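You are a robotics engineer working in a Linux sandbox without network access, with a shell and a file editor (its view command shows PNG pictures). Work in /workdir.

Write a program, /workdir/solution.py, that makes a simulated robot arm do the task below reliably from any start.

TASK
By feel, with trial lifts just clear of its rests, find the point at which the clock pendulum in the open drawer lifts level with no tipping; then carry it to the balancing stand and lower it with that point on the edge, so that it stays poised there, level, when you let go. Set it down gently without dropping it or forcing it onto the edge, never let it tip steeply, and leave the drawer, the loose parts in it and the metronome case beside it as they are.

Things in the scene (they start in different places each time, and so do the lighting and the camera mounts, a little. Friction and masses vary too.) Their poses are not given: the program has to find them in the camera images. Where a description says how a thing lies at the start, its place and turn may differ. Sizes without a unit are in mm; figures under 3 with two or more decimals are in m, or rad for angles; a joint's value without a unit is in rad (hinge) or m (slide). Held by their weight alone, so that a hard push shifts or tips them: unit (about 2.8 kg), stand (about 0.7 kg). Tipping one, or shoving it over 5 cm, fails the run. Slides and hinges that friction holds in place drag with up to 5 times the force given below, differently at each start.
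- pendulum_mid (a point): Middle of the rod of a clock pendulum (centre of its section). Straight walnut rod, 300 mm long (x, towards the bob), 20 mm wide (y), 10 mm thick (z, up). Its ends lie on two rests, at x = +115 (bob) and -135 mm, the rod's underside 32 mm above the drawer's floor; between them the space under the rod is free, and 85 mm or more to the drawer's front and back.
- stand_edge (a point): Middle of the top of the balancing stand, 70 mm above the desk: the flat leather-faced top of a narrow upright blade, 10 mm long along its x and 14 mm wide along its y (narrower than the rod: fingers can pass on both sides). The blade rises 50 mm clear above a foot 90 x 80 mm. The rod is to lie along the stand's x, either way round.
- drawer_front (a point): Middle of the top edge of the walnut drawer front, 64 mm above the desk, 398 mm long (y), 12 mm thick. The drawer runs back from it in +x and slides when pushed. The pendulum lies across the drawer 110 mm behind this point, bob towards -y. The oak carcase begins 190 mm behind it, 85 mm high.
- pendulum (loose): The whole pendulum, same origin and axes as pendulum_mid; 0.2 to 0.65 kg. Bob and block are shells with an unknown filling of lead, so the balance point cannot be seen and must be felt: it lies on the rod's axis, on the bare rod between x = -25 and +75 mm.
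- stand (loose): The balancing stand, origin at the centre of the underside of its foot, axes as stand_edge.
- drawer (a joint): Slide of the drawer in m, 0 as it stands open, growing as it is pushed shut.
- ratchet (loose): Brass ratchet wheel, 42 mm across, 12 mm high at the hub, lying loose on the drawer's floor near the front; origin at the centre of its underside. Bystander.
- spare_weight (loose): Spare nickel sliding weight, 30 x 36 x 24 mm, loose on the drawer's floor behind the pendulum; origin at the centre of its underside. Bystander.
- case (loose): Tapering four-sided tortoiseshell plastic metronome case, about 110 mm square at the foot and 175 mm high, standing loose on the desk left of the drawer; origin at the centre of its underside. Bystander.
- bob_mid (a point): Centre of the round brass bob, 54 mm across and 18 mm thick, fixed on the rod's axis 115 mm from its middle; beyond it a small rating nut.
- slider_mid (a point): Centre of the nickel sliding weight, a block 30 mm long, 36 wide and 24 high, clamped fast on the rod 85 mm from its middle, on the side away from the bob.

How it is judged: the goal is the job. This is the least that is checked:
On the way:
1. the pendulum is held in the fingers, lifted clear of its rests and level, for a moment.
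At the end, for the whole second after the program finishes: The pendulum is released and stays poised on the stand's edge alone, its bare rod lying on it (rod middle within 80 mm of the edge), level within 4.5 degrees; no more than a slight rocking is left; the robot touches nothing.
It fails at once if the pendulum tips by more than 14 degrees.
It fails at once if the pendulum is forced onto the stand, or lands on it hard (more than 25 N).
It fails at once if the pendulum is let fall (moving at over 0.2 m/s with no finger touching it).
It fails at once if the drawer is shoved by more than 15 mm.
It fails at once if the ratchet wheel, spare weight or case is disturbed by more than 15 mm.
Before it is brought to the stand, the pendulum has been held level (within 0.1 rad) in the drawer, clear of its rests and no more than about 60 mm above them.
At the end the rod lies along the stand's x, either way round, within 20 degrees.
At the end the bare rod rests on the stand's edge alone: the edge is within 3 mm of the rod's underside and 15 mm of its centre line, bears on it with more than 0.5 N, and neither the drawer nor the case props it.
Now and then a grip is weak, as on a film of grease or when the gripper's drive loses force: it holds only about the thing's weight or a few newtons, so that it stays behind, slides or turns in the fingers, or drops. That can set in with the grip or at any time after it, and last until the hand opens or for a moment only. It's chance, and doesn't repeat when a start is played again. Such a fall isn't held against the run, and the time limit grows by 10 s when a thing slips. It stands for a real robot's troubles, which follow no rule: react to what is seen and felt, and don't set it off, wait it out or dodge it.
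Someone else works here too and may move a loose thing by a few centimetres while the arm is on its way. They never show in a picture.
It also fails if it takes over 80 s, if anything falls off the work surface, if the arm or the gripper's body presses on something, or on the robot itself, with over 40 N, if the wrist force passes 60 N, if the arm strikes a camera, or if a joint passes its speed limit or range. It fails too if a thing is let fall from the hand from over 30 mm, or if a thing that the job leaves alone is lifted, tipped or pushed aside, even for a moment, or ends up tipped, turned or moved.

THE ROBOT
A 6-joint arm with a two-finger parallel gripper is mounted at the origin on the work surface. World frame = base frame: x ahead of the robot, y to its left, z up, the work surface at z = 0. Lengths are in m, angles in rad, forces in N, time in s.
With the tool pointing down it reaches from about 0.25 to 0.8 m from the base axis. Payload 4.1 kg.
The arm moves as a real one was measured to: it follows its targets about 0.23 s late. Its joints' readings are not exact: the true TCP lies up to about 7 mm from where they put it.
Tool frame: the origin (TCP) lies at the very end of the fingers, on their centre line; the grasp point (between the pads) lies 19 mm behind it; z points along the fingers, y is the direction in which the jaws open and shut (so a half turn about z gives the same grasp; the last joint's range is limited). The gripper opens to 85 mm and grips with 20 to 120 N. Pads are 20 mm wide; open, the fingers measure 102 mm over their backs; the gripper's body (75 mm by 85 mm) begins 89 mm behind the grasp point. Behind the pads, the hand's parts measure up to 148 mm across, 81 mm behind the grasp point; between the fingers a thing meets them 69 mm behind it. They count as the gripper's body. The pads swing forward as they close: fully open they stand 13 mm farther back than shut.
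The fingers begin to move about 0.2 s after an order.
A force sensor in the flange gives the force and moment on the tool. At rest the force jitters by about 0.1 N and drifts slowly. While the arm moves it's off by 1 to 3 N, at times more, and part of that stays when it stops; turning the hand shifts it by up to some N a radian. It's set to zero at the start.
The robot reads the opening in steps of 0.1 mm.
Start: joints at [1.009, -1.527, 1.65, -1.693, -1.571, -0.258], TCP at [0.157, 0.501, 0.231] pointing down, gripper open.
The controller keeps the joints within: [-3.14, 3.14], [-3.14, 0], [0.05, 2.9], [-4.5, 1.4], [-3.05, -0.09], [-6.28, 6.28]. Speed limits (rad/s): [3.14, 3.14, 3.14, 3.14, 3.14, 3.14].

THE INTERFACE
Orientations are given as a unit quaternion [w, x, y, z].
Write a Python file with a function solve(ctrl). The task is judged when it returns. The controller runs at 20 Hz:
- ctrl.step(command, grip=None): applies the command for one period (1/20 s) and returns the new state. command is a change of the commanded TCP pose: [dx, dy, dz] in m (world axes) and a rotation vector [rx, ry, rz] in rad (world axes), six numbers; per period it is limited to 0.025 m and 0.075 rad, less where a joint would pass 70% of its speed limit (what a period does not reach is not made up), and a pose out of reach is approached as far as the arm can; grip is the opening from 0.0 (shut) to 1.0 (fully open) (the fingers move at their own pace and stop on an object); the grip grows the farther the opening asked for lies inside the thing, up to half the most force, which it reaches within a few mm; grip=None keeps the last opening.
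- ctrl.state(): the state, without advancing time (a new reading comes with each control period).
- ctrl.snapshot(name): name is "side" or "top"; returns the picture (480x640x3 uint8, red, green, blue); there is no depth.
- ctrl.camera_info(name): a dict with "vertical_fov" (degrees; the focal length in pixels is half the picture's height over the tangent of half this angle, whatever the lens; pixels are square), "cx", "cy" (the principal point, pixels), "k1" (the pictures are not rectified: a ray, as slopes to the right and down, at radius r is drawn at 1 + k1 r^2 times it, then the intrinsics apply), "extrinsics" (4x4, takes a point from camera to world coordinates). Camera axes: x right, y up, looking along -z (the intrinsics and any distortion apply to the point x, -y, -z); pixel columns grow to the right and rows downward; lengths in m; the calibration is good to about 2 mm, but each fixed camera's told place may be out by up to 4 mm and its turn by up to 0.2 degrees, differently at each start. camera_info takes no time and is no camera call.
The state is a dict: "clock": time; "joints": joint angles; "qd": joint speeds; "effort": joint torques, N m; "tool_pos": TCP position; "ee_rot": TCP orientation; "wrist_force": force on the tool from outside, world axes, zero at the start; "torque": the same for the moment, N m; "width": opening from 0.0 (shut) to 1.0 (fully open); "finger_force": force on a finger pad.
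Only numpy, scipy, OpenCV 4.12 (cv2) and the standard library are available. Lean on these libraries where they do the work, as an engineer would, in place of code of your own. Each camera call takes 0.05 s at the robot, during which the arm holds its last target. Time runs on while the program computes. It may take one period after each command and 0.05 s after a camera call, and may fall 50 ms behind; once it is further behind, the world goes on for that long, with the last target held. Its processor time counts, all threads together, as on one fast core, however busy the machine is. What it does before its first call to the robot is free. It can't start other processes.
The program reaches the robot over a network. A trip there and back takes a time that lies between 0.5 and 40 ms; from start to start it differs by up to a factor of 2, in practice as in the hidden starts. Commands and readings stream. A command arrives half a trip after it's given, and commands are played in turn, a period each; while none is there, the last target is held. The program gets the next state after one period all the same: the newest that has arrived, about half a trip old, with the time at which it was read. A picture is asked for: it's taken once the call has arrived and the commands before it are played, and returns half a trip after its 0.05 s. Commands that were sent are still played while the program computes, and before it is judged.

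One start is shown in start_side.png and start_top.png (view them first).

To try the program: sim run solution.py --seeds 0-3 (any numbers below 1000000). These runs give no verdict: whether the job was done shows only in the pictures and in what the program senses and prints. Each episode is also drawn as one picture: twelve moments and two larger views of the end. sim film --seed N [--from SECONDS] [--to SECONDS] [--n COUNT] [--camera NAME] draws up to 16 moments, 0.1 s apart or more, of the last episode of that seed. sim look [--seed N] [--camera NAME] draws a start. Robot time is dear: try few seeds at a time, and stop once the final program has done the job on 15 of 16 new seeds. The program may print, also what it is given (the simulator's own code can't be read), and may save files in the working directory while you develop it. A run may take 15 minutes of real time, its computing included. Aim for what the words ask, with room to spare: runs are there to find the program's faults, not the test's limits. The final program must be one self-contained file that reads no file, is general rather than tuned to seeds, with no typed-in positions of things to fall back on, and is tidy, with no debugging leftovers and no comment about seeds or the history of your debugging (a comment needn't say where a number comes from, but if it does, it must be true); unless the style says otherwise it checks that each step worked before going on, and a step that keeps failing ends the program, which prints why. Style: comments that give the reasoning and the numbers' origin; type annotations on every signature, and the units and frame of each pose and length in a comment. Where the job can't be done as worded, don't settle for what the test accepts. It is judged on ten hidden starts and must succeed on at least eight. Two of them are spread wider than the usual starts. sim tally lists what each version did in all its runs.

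```bash
cd /workdir; ls -la; sim --help; nproc; python3 -V
```

View /workdir/start_side.png

View /workdir/start_top.png

```text
total 740
drwxr-xr-x  3 agent agent   4096 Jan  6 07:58 .
drwxr-xr-x 23 root  root    4096 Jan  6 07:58 ..
drwxr-xr-x  2 agent agent   4096 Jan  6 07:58 pics
-rw-r--r--  1 agent agent 372959 Jan  1  1970 start_side.png
-rw-r--r--  1 agent agent 366587 Jan  1  1970 start_top.png
usage: sim [-h] {run,look,film,tally} ...

positional arguments:
  {run,look,film,tally}

options:
  -h, --help            show this help message and exit
4
Python 3.13.15
```

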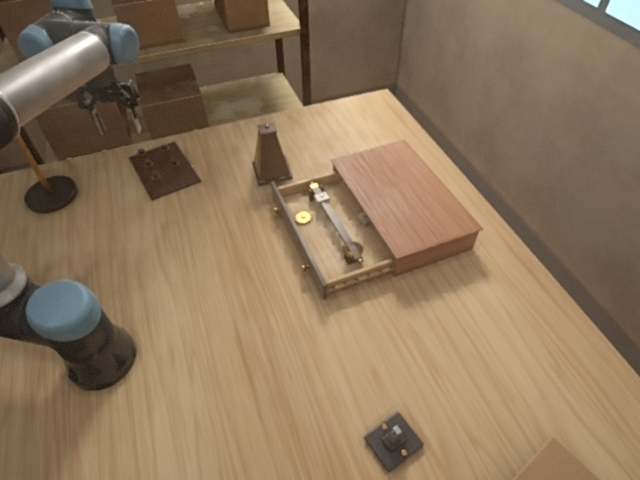

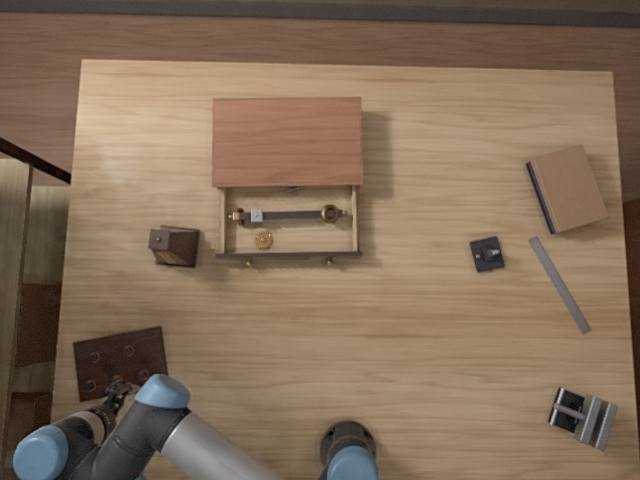

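```bash
cd /workdir; sim run --help; sim look --help; sim film --help; sim tally; ls pics; python3 -c "import cv2,scipy,numpy;print(cv2.__version__,scipy.__version__,numpy.__version__)"; pip list 2>/dev/null
```

```bash
cd /workdir; mkdir -p data; cat > grab.py <<'E'
import numpy as np, pickle, time, os
def solve(ctrl):
    d={}
    for n in ("side","top"):
        d[n]=[ctrl.snapshot(n) for _ in range(4)]
        d[n+"_info"]=ctrl.camera_info(n)
    d["state"]=ctrl.state()
    k=len(os.listdir("data"))
    pickle.dump(d,open(f"data/s{time.time():.3f}.pkl","wb"))
    print(d["side_info"],d["top_info"],d["state"])
E
time sim run grab.py --seeds 0-1; ls data pics
```

```text
usage: sim run [-h] [--seeds SEEDS] [--film] program

positional arguments:
  program

options:
  -h, --help     show this help message and exit
  --seeds SEEDS
  --film
usage: sim look [-h] [--seed SEED] [--camera CAMERA]

options:
  -h, --help       show this help message and exit
  --seed SEED
  --camera CAMERA
usage: sim film [-h] [--seed SEED] [--from START] [--to STOP] [--n N]
                [--camera CAMERA]

options:
  -h, --help       show this help message and exit
  --seed SEED
  --from START
  --to STOP
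  --n N
  --camera CAMERA
no runs yet
4.12.0 1.16.1 2.3.5
```

```text
seed 0: ran (1.77 s)
  peaks (forces smoothed over 0.04 s; joint_speed as a share of its limit): {'wrist_N': 0.02, 'joint_speed': 0.0}
  printed:
    {'vertical_fov': 55.44570402687247, 'cx': 323.1811348875487, 'cy': 237.59226153282654, 'k1': -0.037811686031223674, 'extrinsics': array([[ 0.94134525,  0.24695588, -0.22996066,  0.31636975],
           [-0.33738491,  0.70164951, -0.62758218, -0.64283772],
           [ 0.00636667,  0.66835676,  0.74381362,  0.91670204],
           [ 0.        ,  0.        ,  0.        ,  1.        ]])} {'vertical_fov': 53.829119682405086, 'cx': 327.6639488022189, 'cy': 238.05041273521556, 'k1': -0.0048358558217165455, 'extrinsics': array([[-0.0059071 ,  0.9911656 , -0.13249853,  0.4092521 ],
           [-0.99998108, -0.00562787,  0.00248178,  0.07357877],
           [ 0.00171417,  0.13251069,  0.99118009,  1.31222798],
           [ 0.        ,  0.        ,  0.        ,  1.        ]])} {'clock': 0.4667, 'joints': array([ 1.008912, -1.527096,  1.649604, -1.6932  , -1.5708  , -0.258084]), 'qd': array([ 2.63531142e-04,  7.39735758e-04,  1.00323813e-03,  2.08100975e-04,
            2.17556646e-05, -1.67214261e-04]), 'effort': array([-2.71600795e-02, -2.51630756e+01, -2.29444776e+01, -2.51711211e+00,
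            2.64830640e-02,  2.24610828e-02]), 'tool_pos': array([0.15704131, 0.50094714, 0.23115472]), 'ee_rot': array([ 2.08348068e-05,  8.05961739e-01,  5.91967627e-01, -4.78571203e-05]), 'wrist_force': array([-0.12871079,  0.06317667,  0.13709568]), 'torque': array([-0.01979891, -0.00909396,  0.00390252]), 'finger_force': 0.0, 'width': 0.9993208430913348}
seed 1: ran (1.77 s)
  peaks (forces smoothed over 0.04 s; joint_speed as a share of its limit): {'wrist_N': 0.02, 'joint_speed': 0.0}
  printed:
    {'vertical_fov': 55.44570402687247, 'cx': 323.1811348875487, 'cy': 237.59226153282654, 'k1': -0.037811686031223674, 'extrinsics': array([[ 0.93249757,  0.2819573 , -0.22571744,  0.3155223 ],
           [-0.36074055,  0.69640171, -0.62039577, -0.62796202],
           [-0.0177351 ,  0.65994299,  0.75110633,  0.93195552],
           [ 0.        ,  0.        ,  0.        ,  1.        ]])} {'vertical_fov': 53.829119682405086, 'cx': 327.6639488022189, 'cy': 238.05041273521556, 'k1': -0.0048358558217165455, 'extrinsics': array([[-0.02041107,  0.9900201 , -0.13944028,  0.39333076],
           [-0.99979055, -0.02042089,  0.00136045,  0.08307768],
           [-0.00150062,  0.13943884,  0.99022955,  1.33552771],
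           [ 0.        ,  0.        ,  0.        ,  1.        ]])} {'clock': 0.4667, 'joints': array([ 1.0089  , -1.527096,  1.649604, -1.693188, -1.570812, -0.258096]), 'qd': array([-1.40780668e-04, -2.36553324e-04,  2.36080087e-05, -3.95787925e-04,
            9.52102132e-04, -3.80665630e-05]), 'effort': array([-2.22432843e-02, -2.51474724e+01, -2.29528981e+01, -2.49825747e+00,
            6.32486659e-03,  1.61651529e-02]), 'tool_pos': array([0.15704849, 0.50094015, 0.23115352]), 'ee_rot': array([ 2.86162737e-05,  8.05961739e-01,  5.91967627e-01, -5.12396528e-05]), 'wrist_force': array([-0.0077556 ,  0.19540452,  0.19796345]), 'torque': array([-0.00284668, -0.01640526,  0.01418672]), 'finger_force': 0.0, 'width': 0.9993208430913348}
2 run
data:
s1799222412.239.pkl
s1799222412.244.pkl

pics:

real	0m3.967s
user	0m0.033s
sys	0m0.000s
```

```bash
cd /workdir; rm data/*; sed -i 's/    print(d.*//' grab.py; for s in $(seq 0 19); do sim run grab.py --seeds $s >/dev/null; mv data/s1*.*.pkl data/seed$s.pk; done; ls data pics; cat > mont.py <<'E'
import pickle,cv2,numpy as np
for cam in ("top","side"):
    ims=[pickle.load(open(f"data/seed{s}.pk","rb"))[cam][0] for s in range(20)]
    ims=[cv2.resize(i,(400,300),interpolation=cv2.INTER_AREA) for i in ims]
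    m=np.vstack([np.hstack(ims[r*4:r*4+4]) for r in range(5)])
    cv2.imwrite(f"m_{cam}.png",m[...,::-1])
E
python3 mont.py
```

View /workdir/m_top.png

View /workdir/m_side.png

```text
data:
seed0.pk
seed1.pk
seed10.pk
seed11.pk
seed12.pk
seed13.pk
seed14.pk
seed15.pk
seed16.pk
seed17.pk
seed18.pk
seed19.pk
seed2.pk
seed3.pk
seed4.pk
seed5.pk
seed6.pk
seed7.pk
seed8.pk
seed9.pk

pics:
```

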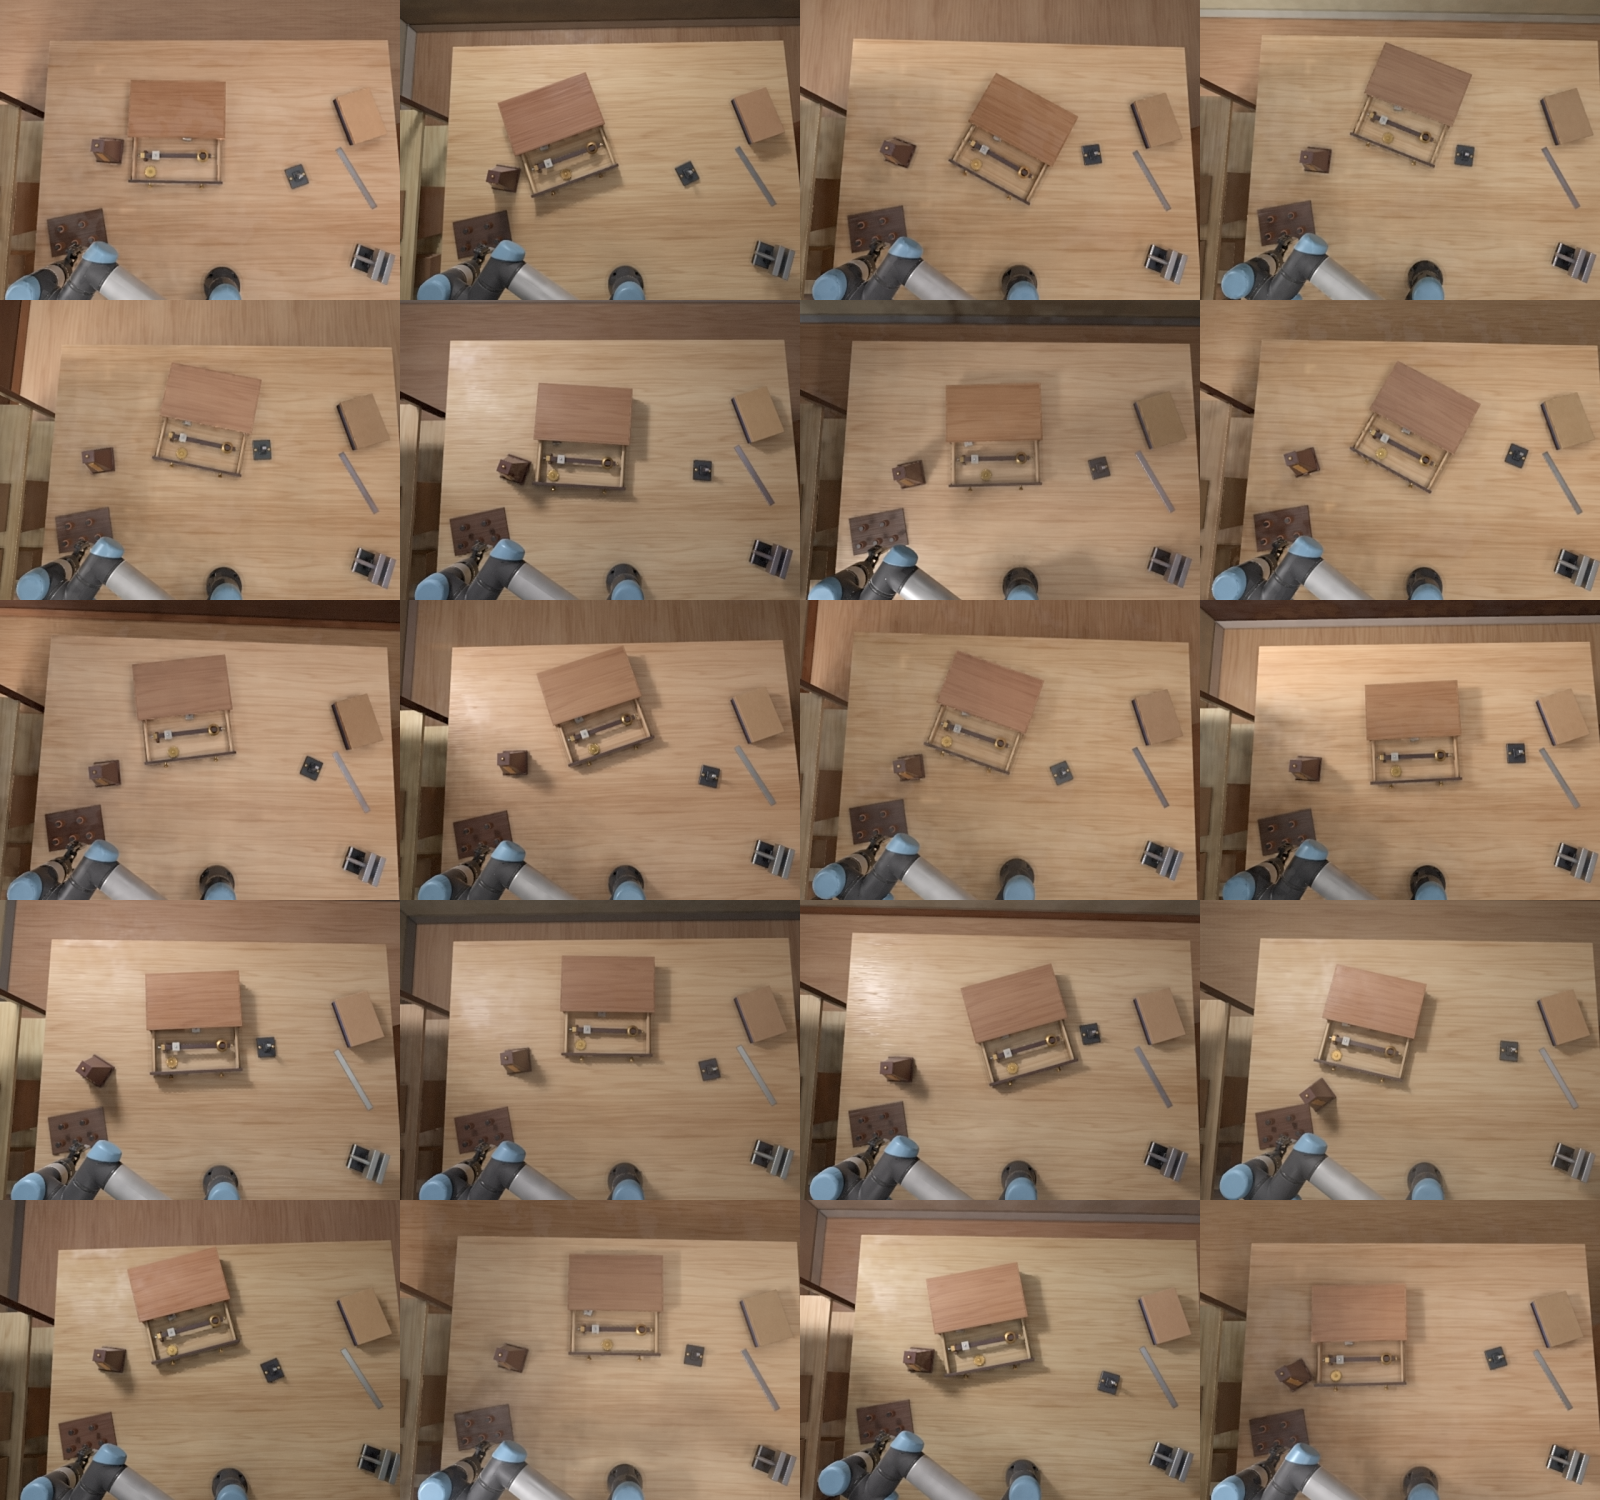

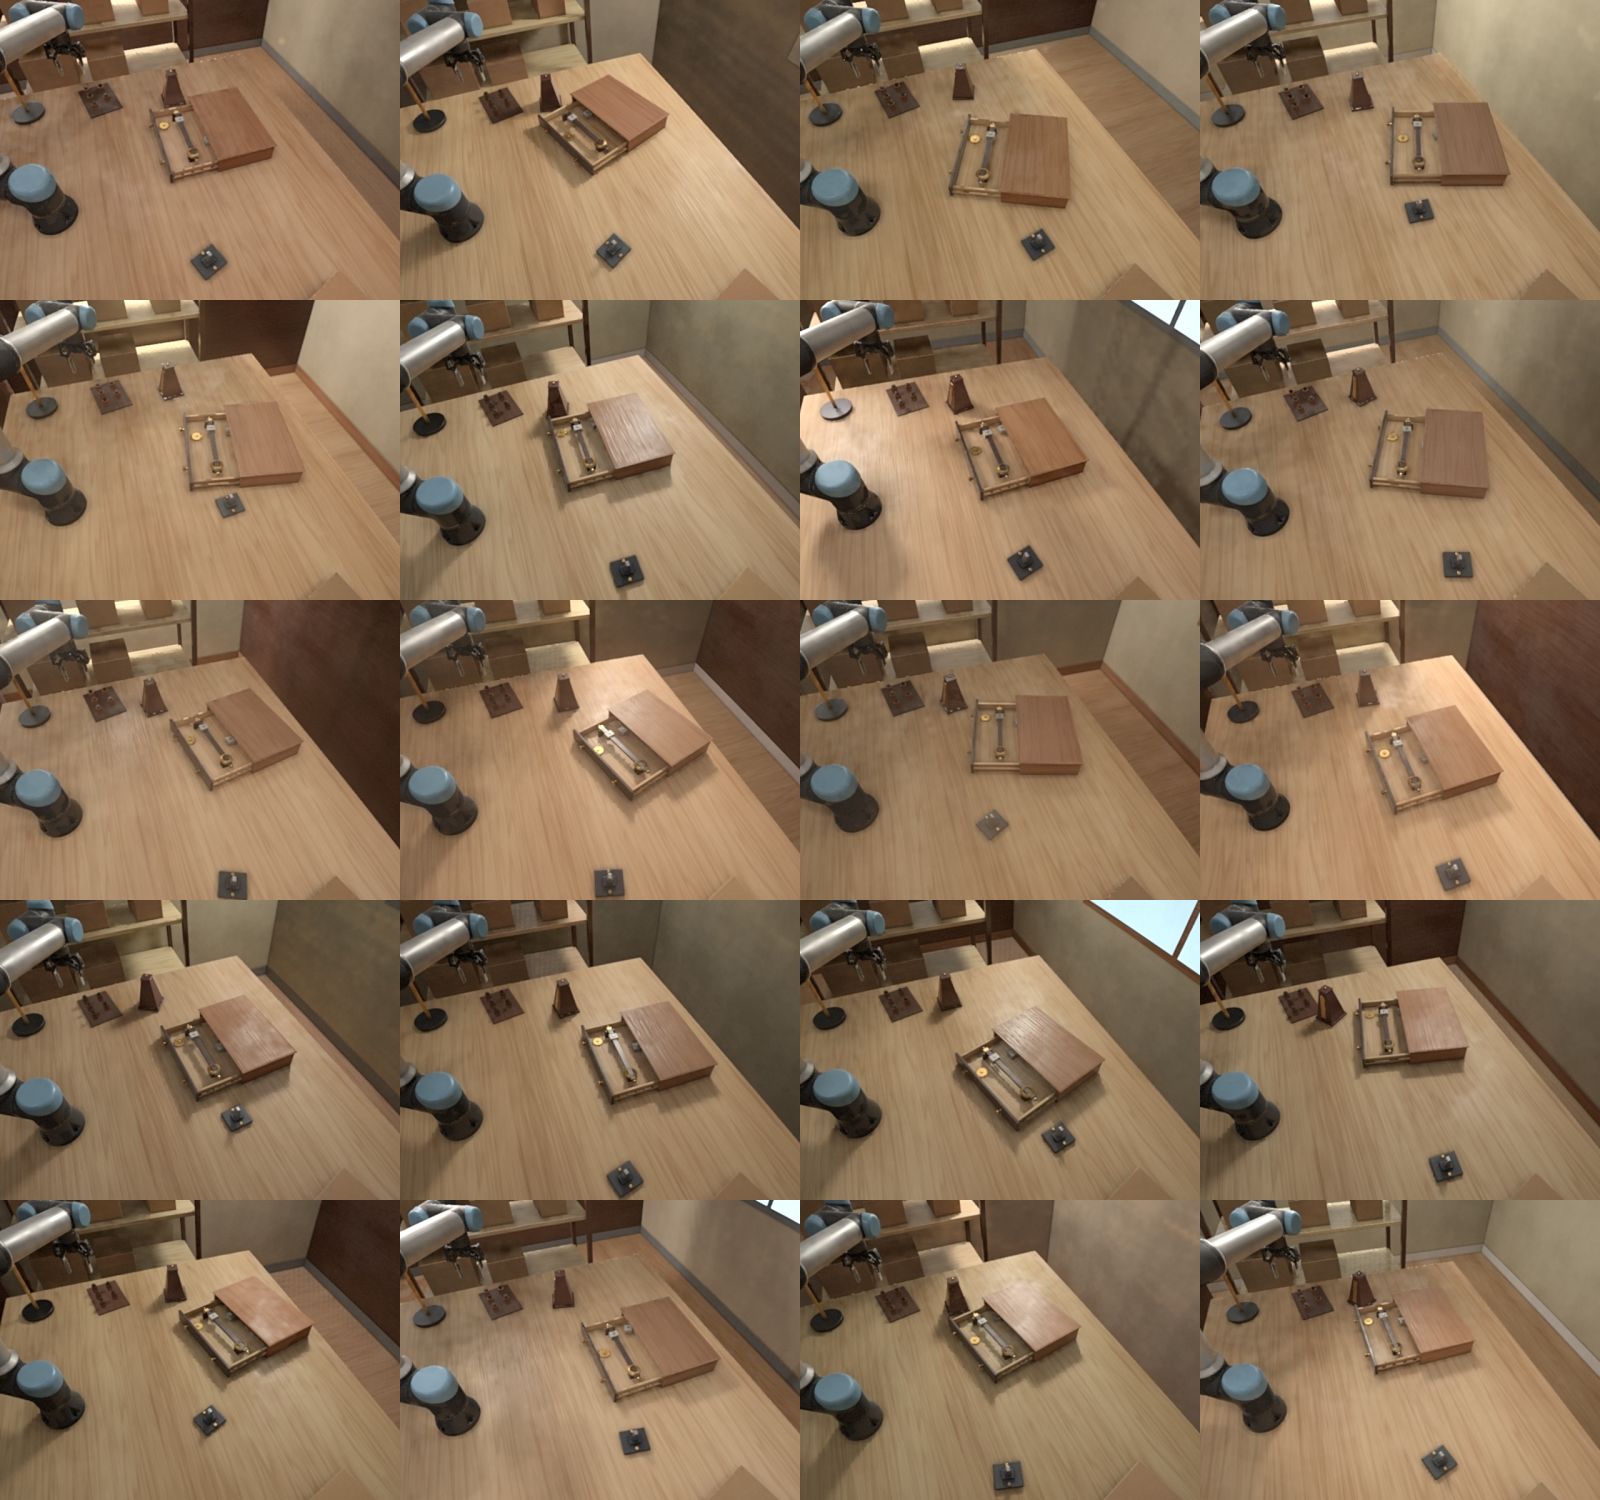

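```bash
cd /workdir; cat > vis.py <<'E'
import pickle,cv2,numpy as np
def load(s): return pickle.load(open(f"data/seed{s}.pk","rb"))
def proj(info,P):
    E=np.array(info["extrinsics"]); p=(P-E[:3,3])@E[:3,:3]
    x=p[...,0]/-p[...,2]; y=p[...,1]/p[...,2]
    f=240/np.tan(np.radians(info["vertical_fov"])/2); k=1+info["k1"]*(x*x+y*y)
    return np.stack([info["cx"]+f*k*x,info["cy"]+f*k*y],-1)
def ortho(img,info,c,yaw,z,hx,hy,res):
    u,v=np.meshgrid(np.arange(-hx,hx+1e-9,res),np.arange(hy,-hy-1e-9,-res))
    P=np.stack([c[0]+u*np.cos(yaw)-v*np.sin(yaw),c[1]+u*np.sin(yaw)+v*np.cos(yaw),np.full_like(u,z)],-1)
    m=proj(info,P).astype(np.float32)
    return cv2.remap(img,m[...,0],m[...,1],cv2.INTER_CUBIC)
def avg(d,c): return np.mean(d[c],0).astype(np.float32)
def findstand(d):
    o=ortho(avg(d,"top"),d["top_info"],(0.55,-0.25),0,0.01,0.25,0.3,0.002)
    g=cv2.blur(o[...,0],(35,35)); r,c=np.unravel_index(g.argmin(),g.shape)
    return 0.3+c*0.002,0.05-r*0.002
if __name__=="__main__":
    rows=[]
    for s in range(0,20):
        d=load(s); c=findstand(d); print(s,c)
        rows.append(np.hstack([ortho(avg(d,k),d[k+"_info"],c,0,0.012,0.09,0.09,0.0007) for k in("top","side")]))
    m=np.vstack([np.hstack(rows[r*3:r*3+3]) for r in range(6)])
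    cv2.imwrite("a.png",np.clip(m[...,::-1]*1.4,0,255))
    rows=[]
    for s in (0,9,13,6):
        d=load(s)
        rows.append(np.hstack([ortho(avg(d,k),d[k+"_info"],(0.55,0.15),-np.pi/2,0.045,0.3,0.16,0.0008) for k in("top","side")]))
    cv2.imwrite("b.png",np.clip(np.vstack(rows)[...,::-1]*1.2,0,255))
E
python3 vis.py
```

View /workdir/a.png

View /workdir/b.png

```text
0 (np.float64(0.45999999999999996), np.float64(-0.33))
1 (np.float64(0.45999999999999996), np.float64(-0.28400000000000003))
2 (np.float64(0.5680000000000001), np.float64(-0.326))
3 (np.float64(0.538), np.float64(-0.16999999999999998))
4 (np.float64(0.59), np.float64(-0.16799999999999998))
5 (np.float64(0.46399999999999997), np.float64(-0.36600000000000005))
6 (np.float64(0.51), np.float64(-0.35000000000000003))
7 (np.float64(0.5640000000000001), np.float64(-0.398))
8 (np.float64(0.504), np.float64(-0.41800000000000004))
9 (np.float64(0.45399999999999996), np.float64(-0.394))
10 (np.float64(0.45999999999999996), np.float64(-0.188))
11 (np.float64(0.56), np.float64(-0.41400000000000003))
12 (np.float64(0.5820000000000001), np.float64(-0.20800000000000002))
13 (np.float64(0.482), np.float64(-0.384))
14 (np.float64(0.632), np.float64(-0.316))
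15 (np.float64(0.5720000000000001), np.float64(-0.38))
16 (np.float64(0.486), np.float64(-0.20800000000000002))
17 (np.float64(0.55), np.float64(-0.29800000000000004))
18 (np.float64(0.42), np.float64(-0.378))
19 (np.float64(0.552), np.float64(-0.342))
[ WARN:0@0.499] global loadsave.cpp:1063 imwrite_ Unsupported depth image for selected encoder is fallbacked to CV_8U.
```

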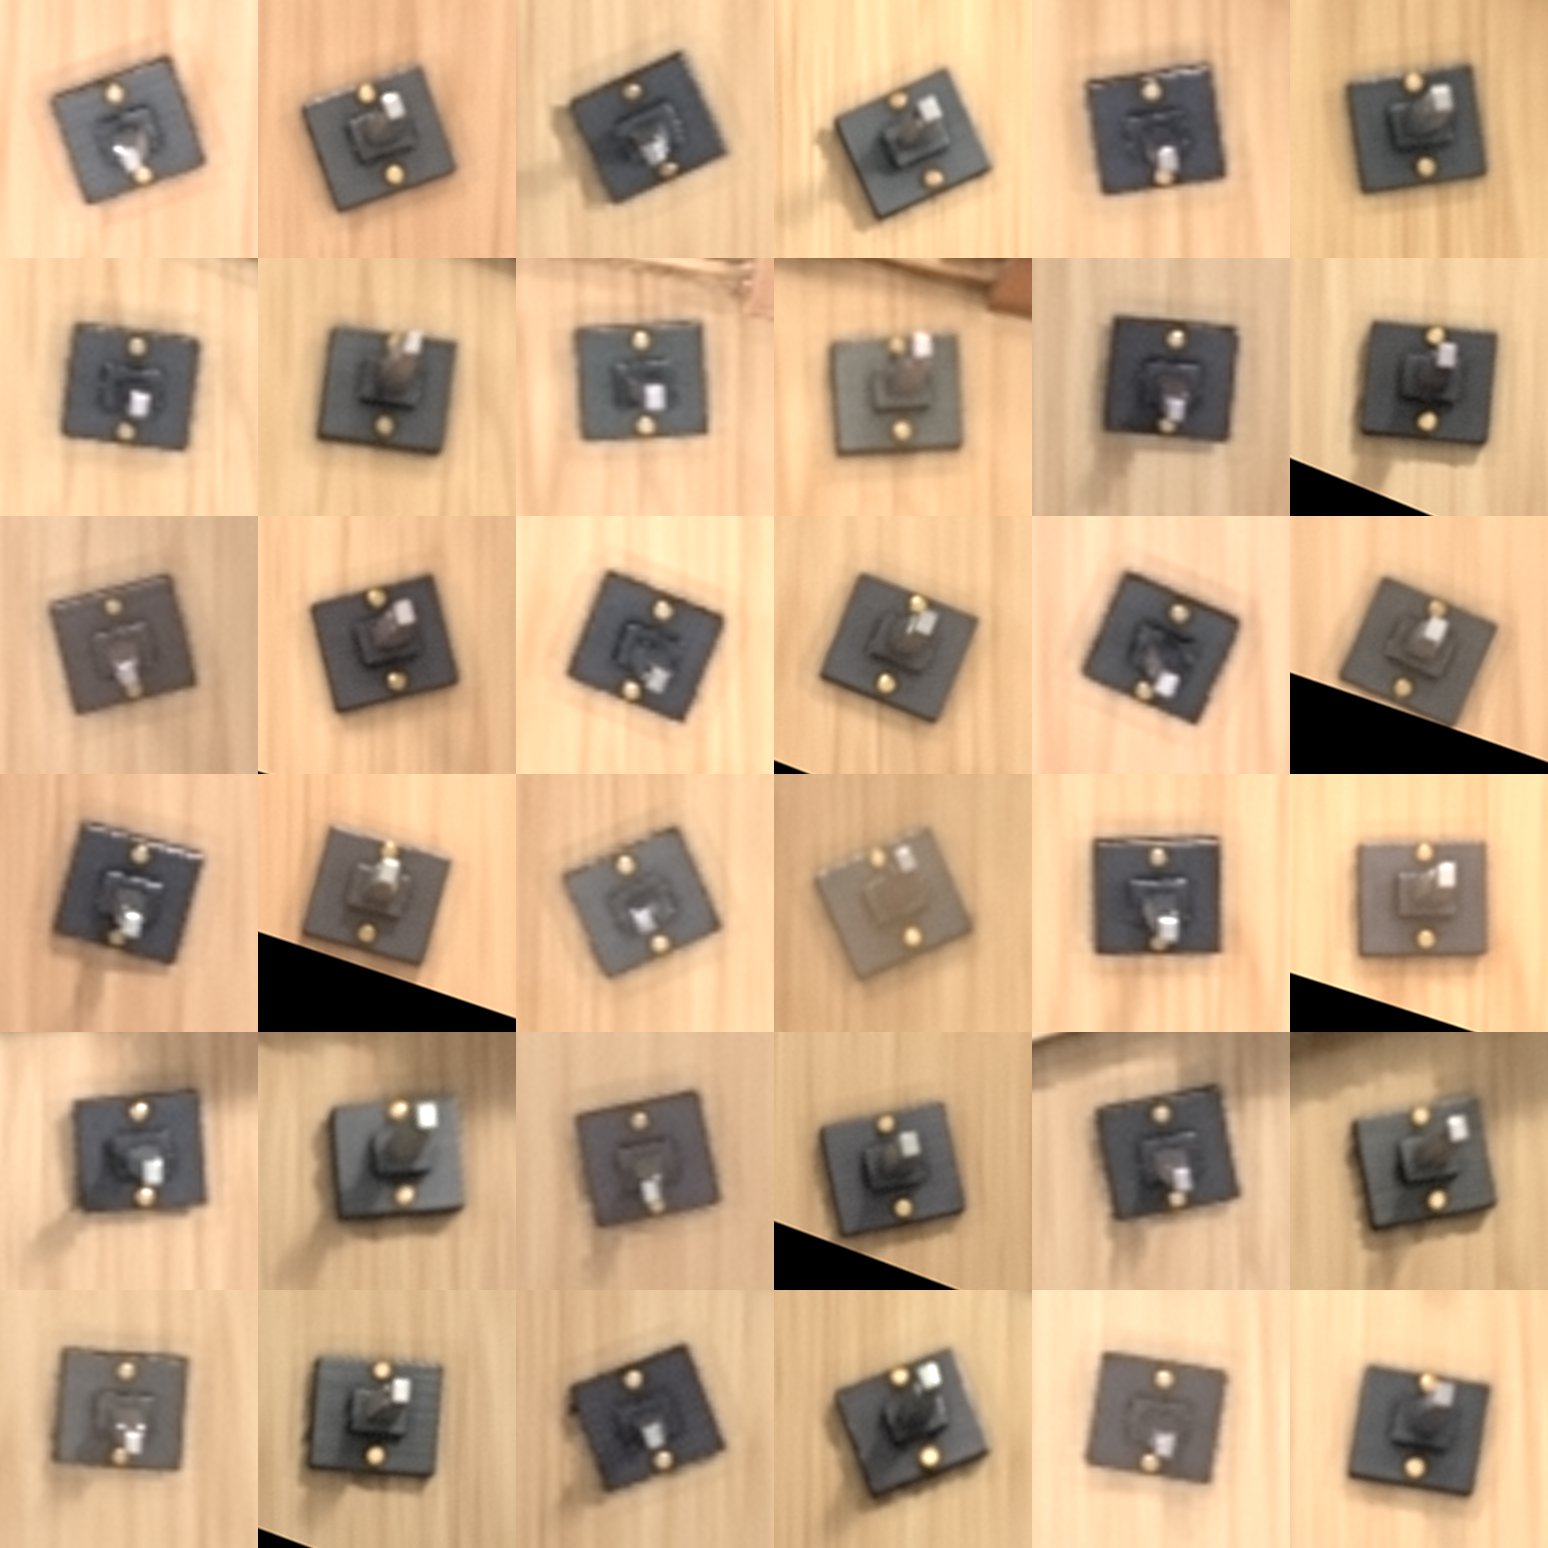

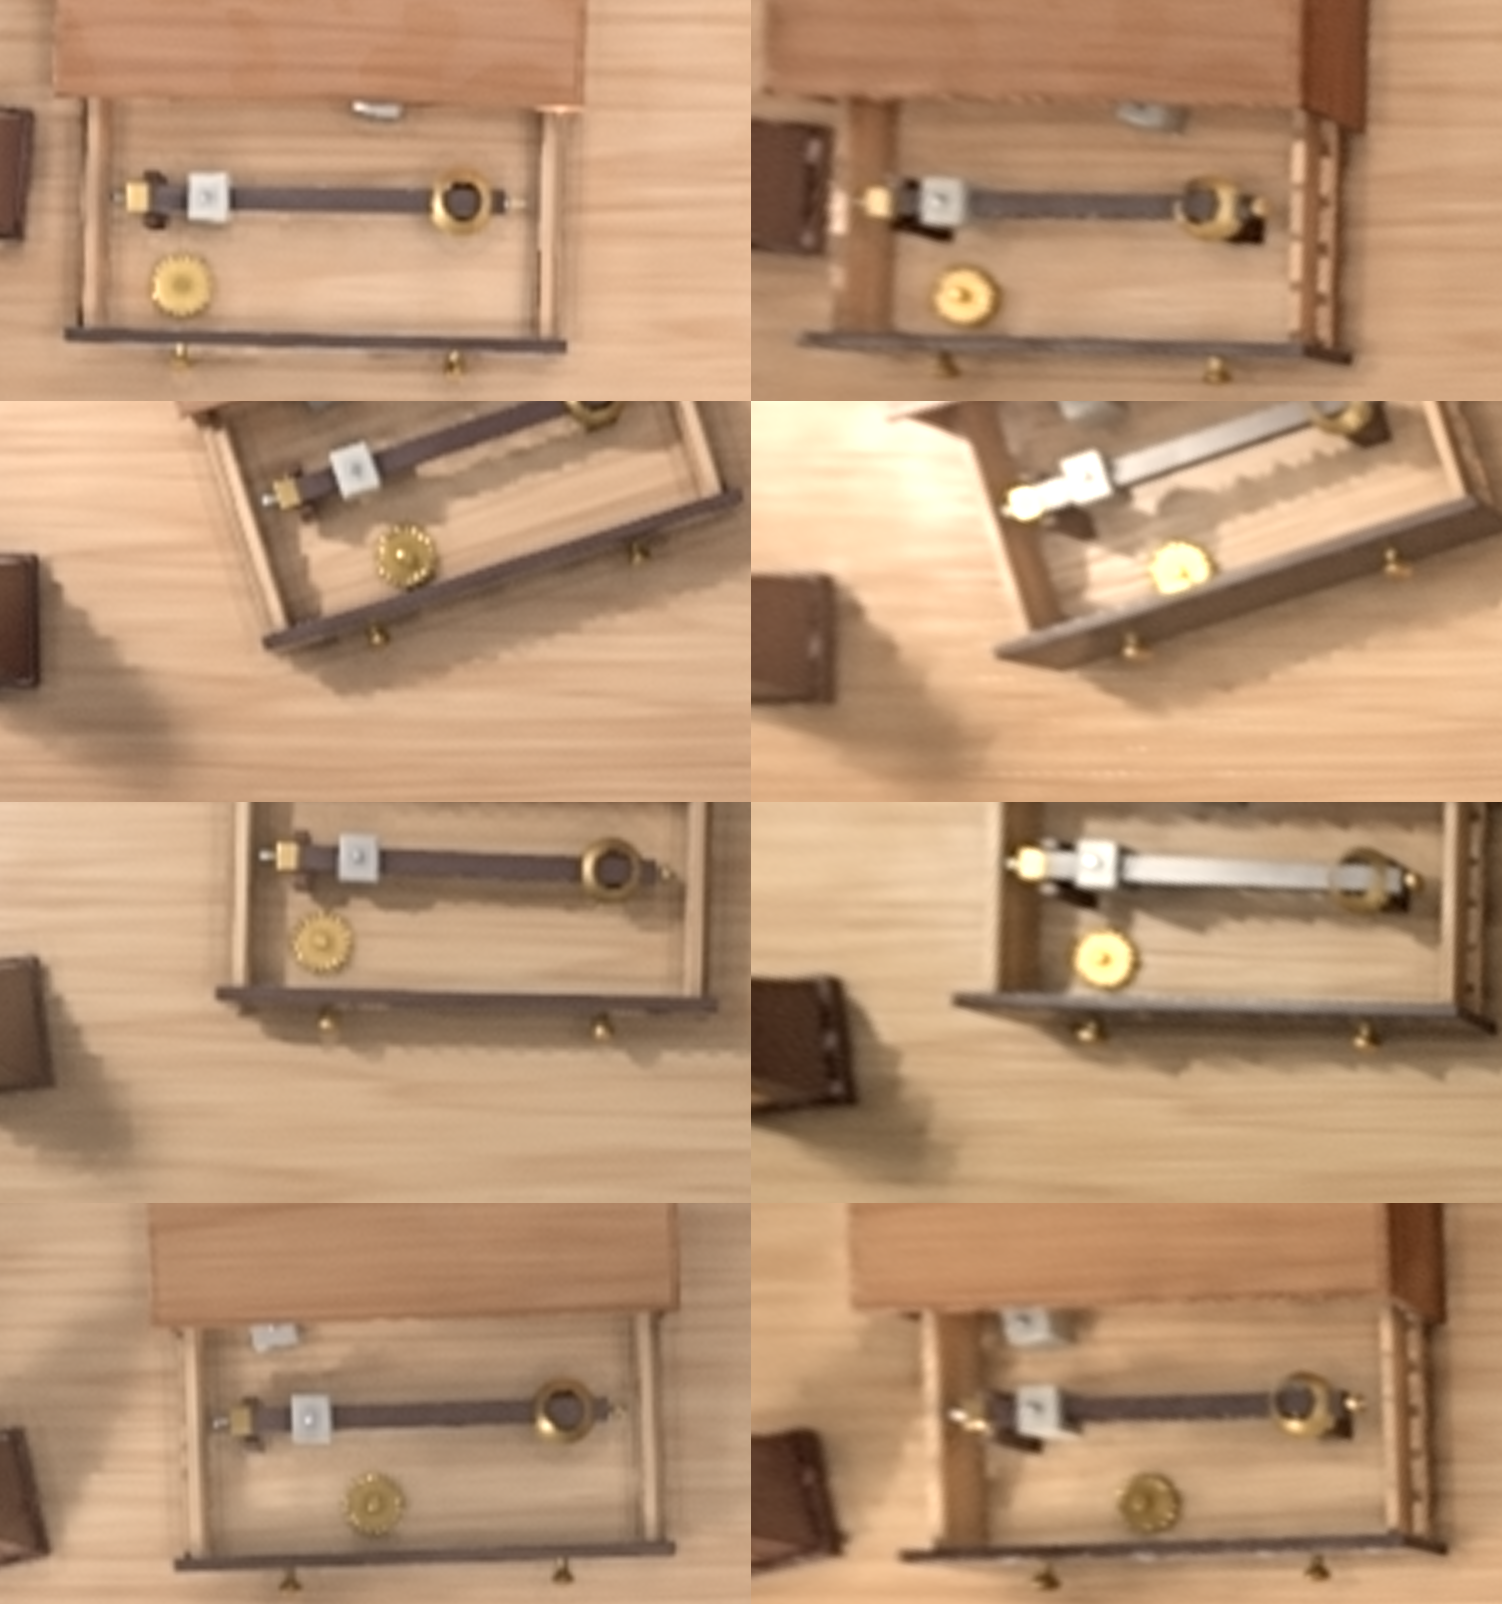

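```bash
cd /workdir; cat > v2.py <<'E'
from vis import *
rows=[]
for s in (0,6,9,10,13,17):
    d=load(s); r=[]
    for k in ("top","side"):
        o=ortho(d[k][0].astype(np.float32),d[k+"_info"],(0.57,-0.05),-np.pi/2,0.045,0.5,0.25,0.0025)
        l=np.log(np.clip(o,0,255)+8)
        b=l[...,2]-l[...,0]; y=l[...,1]-(l[...,0]+l[...,2])/2
        r+=[(b-np.median(b))*250+110,(y-np.median(y))*600+110]
    rows.append(np.hstack(r))
cv2.imwrite("a.png",np.clip(np.vstack(rows),0,255).astype(np.uint8))
d=load(0); print(np.std(np.array(d["top"],float),0).mean())
E
python3 v2.py
```

View /workdir/a.png

```text
1.0402951696480058
```

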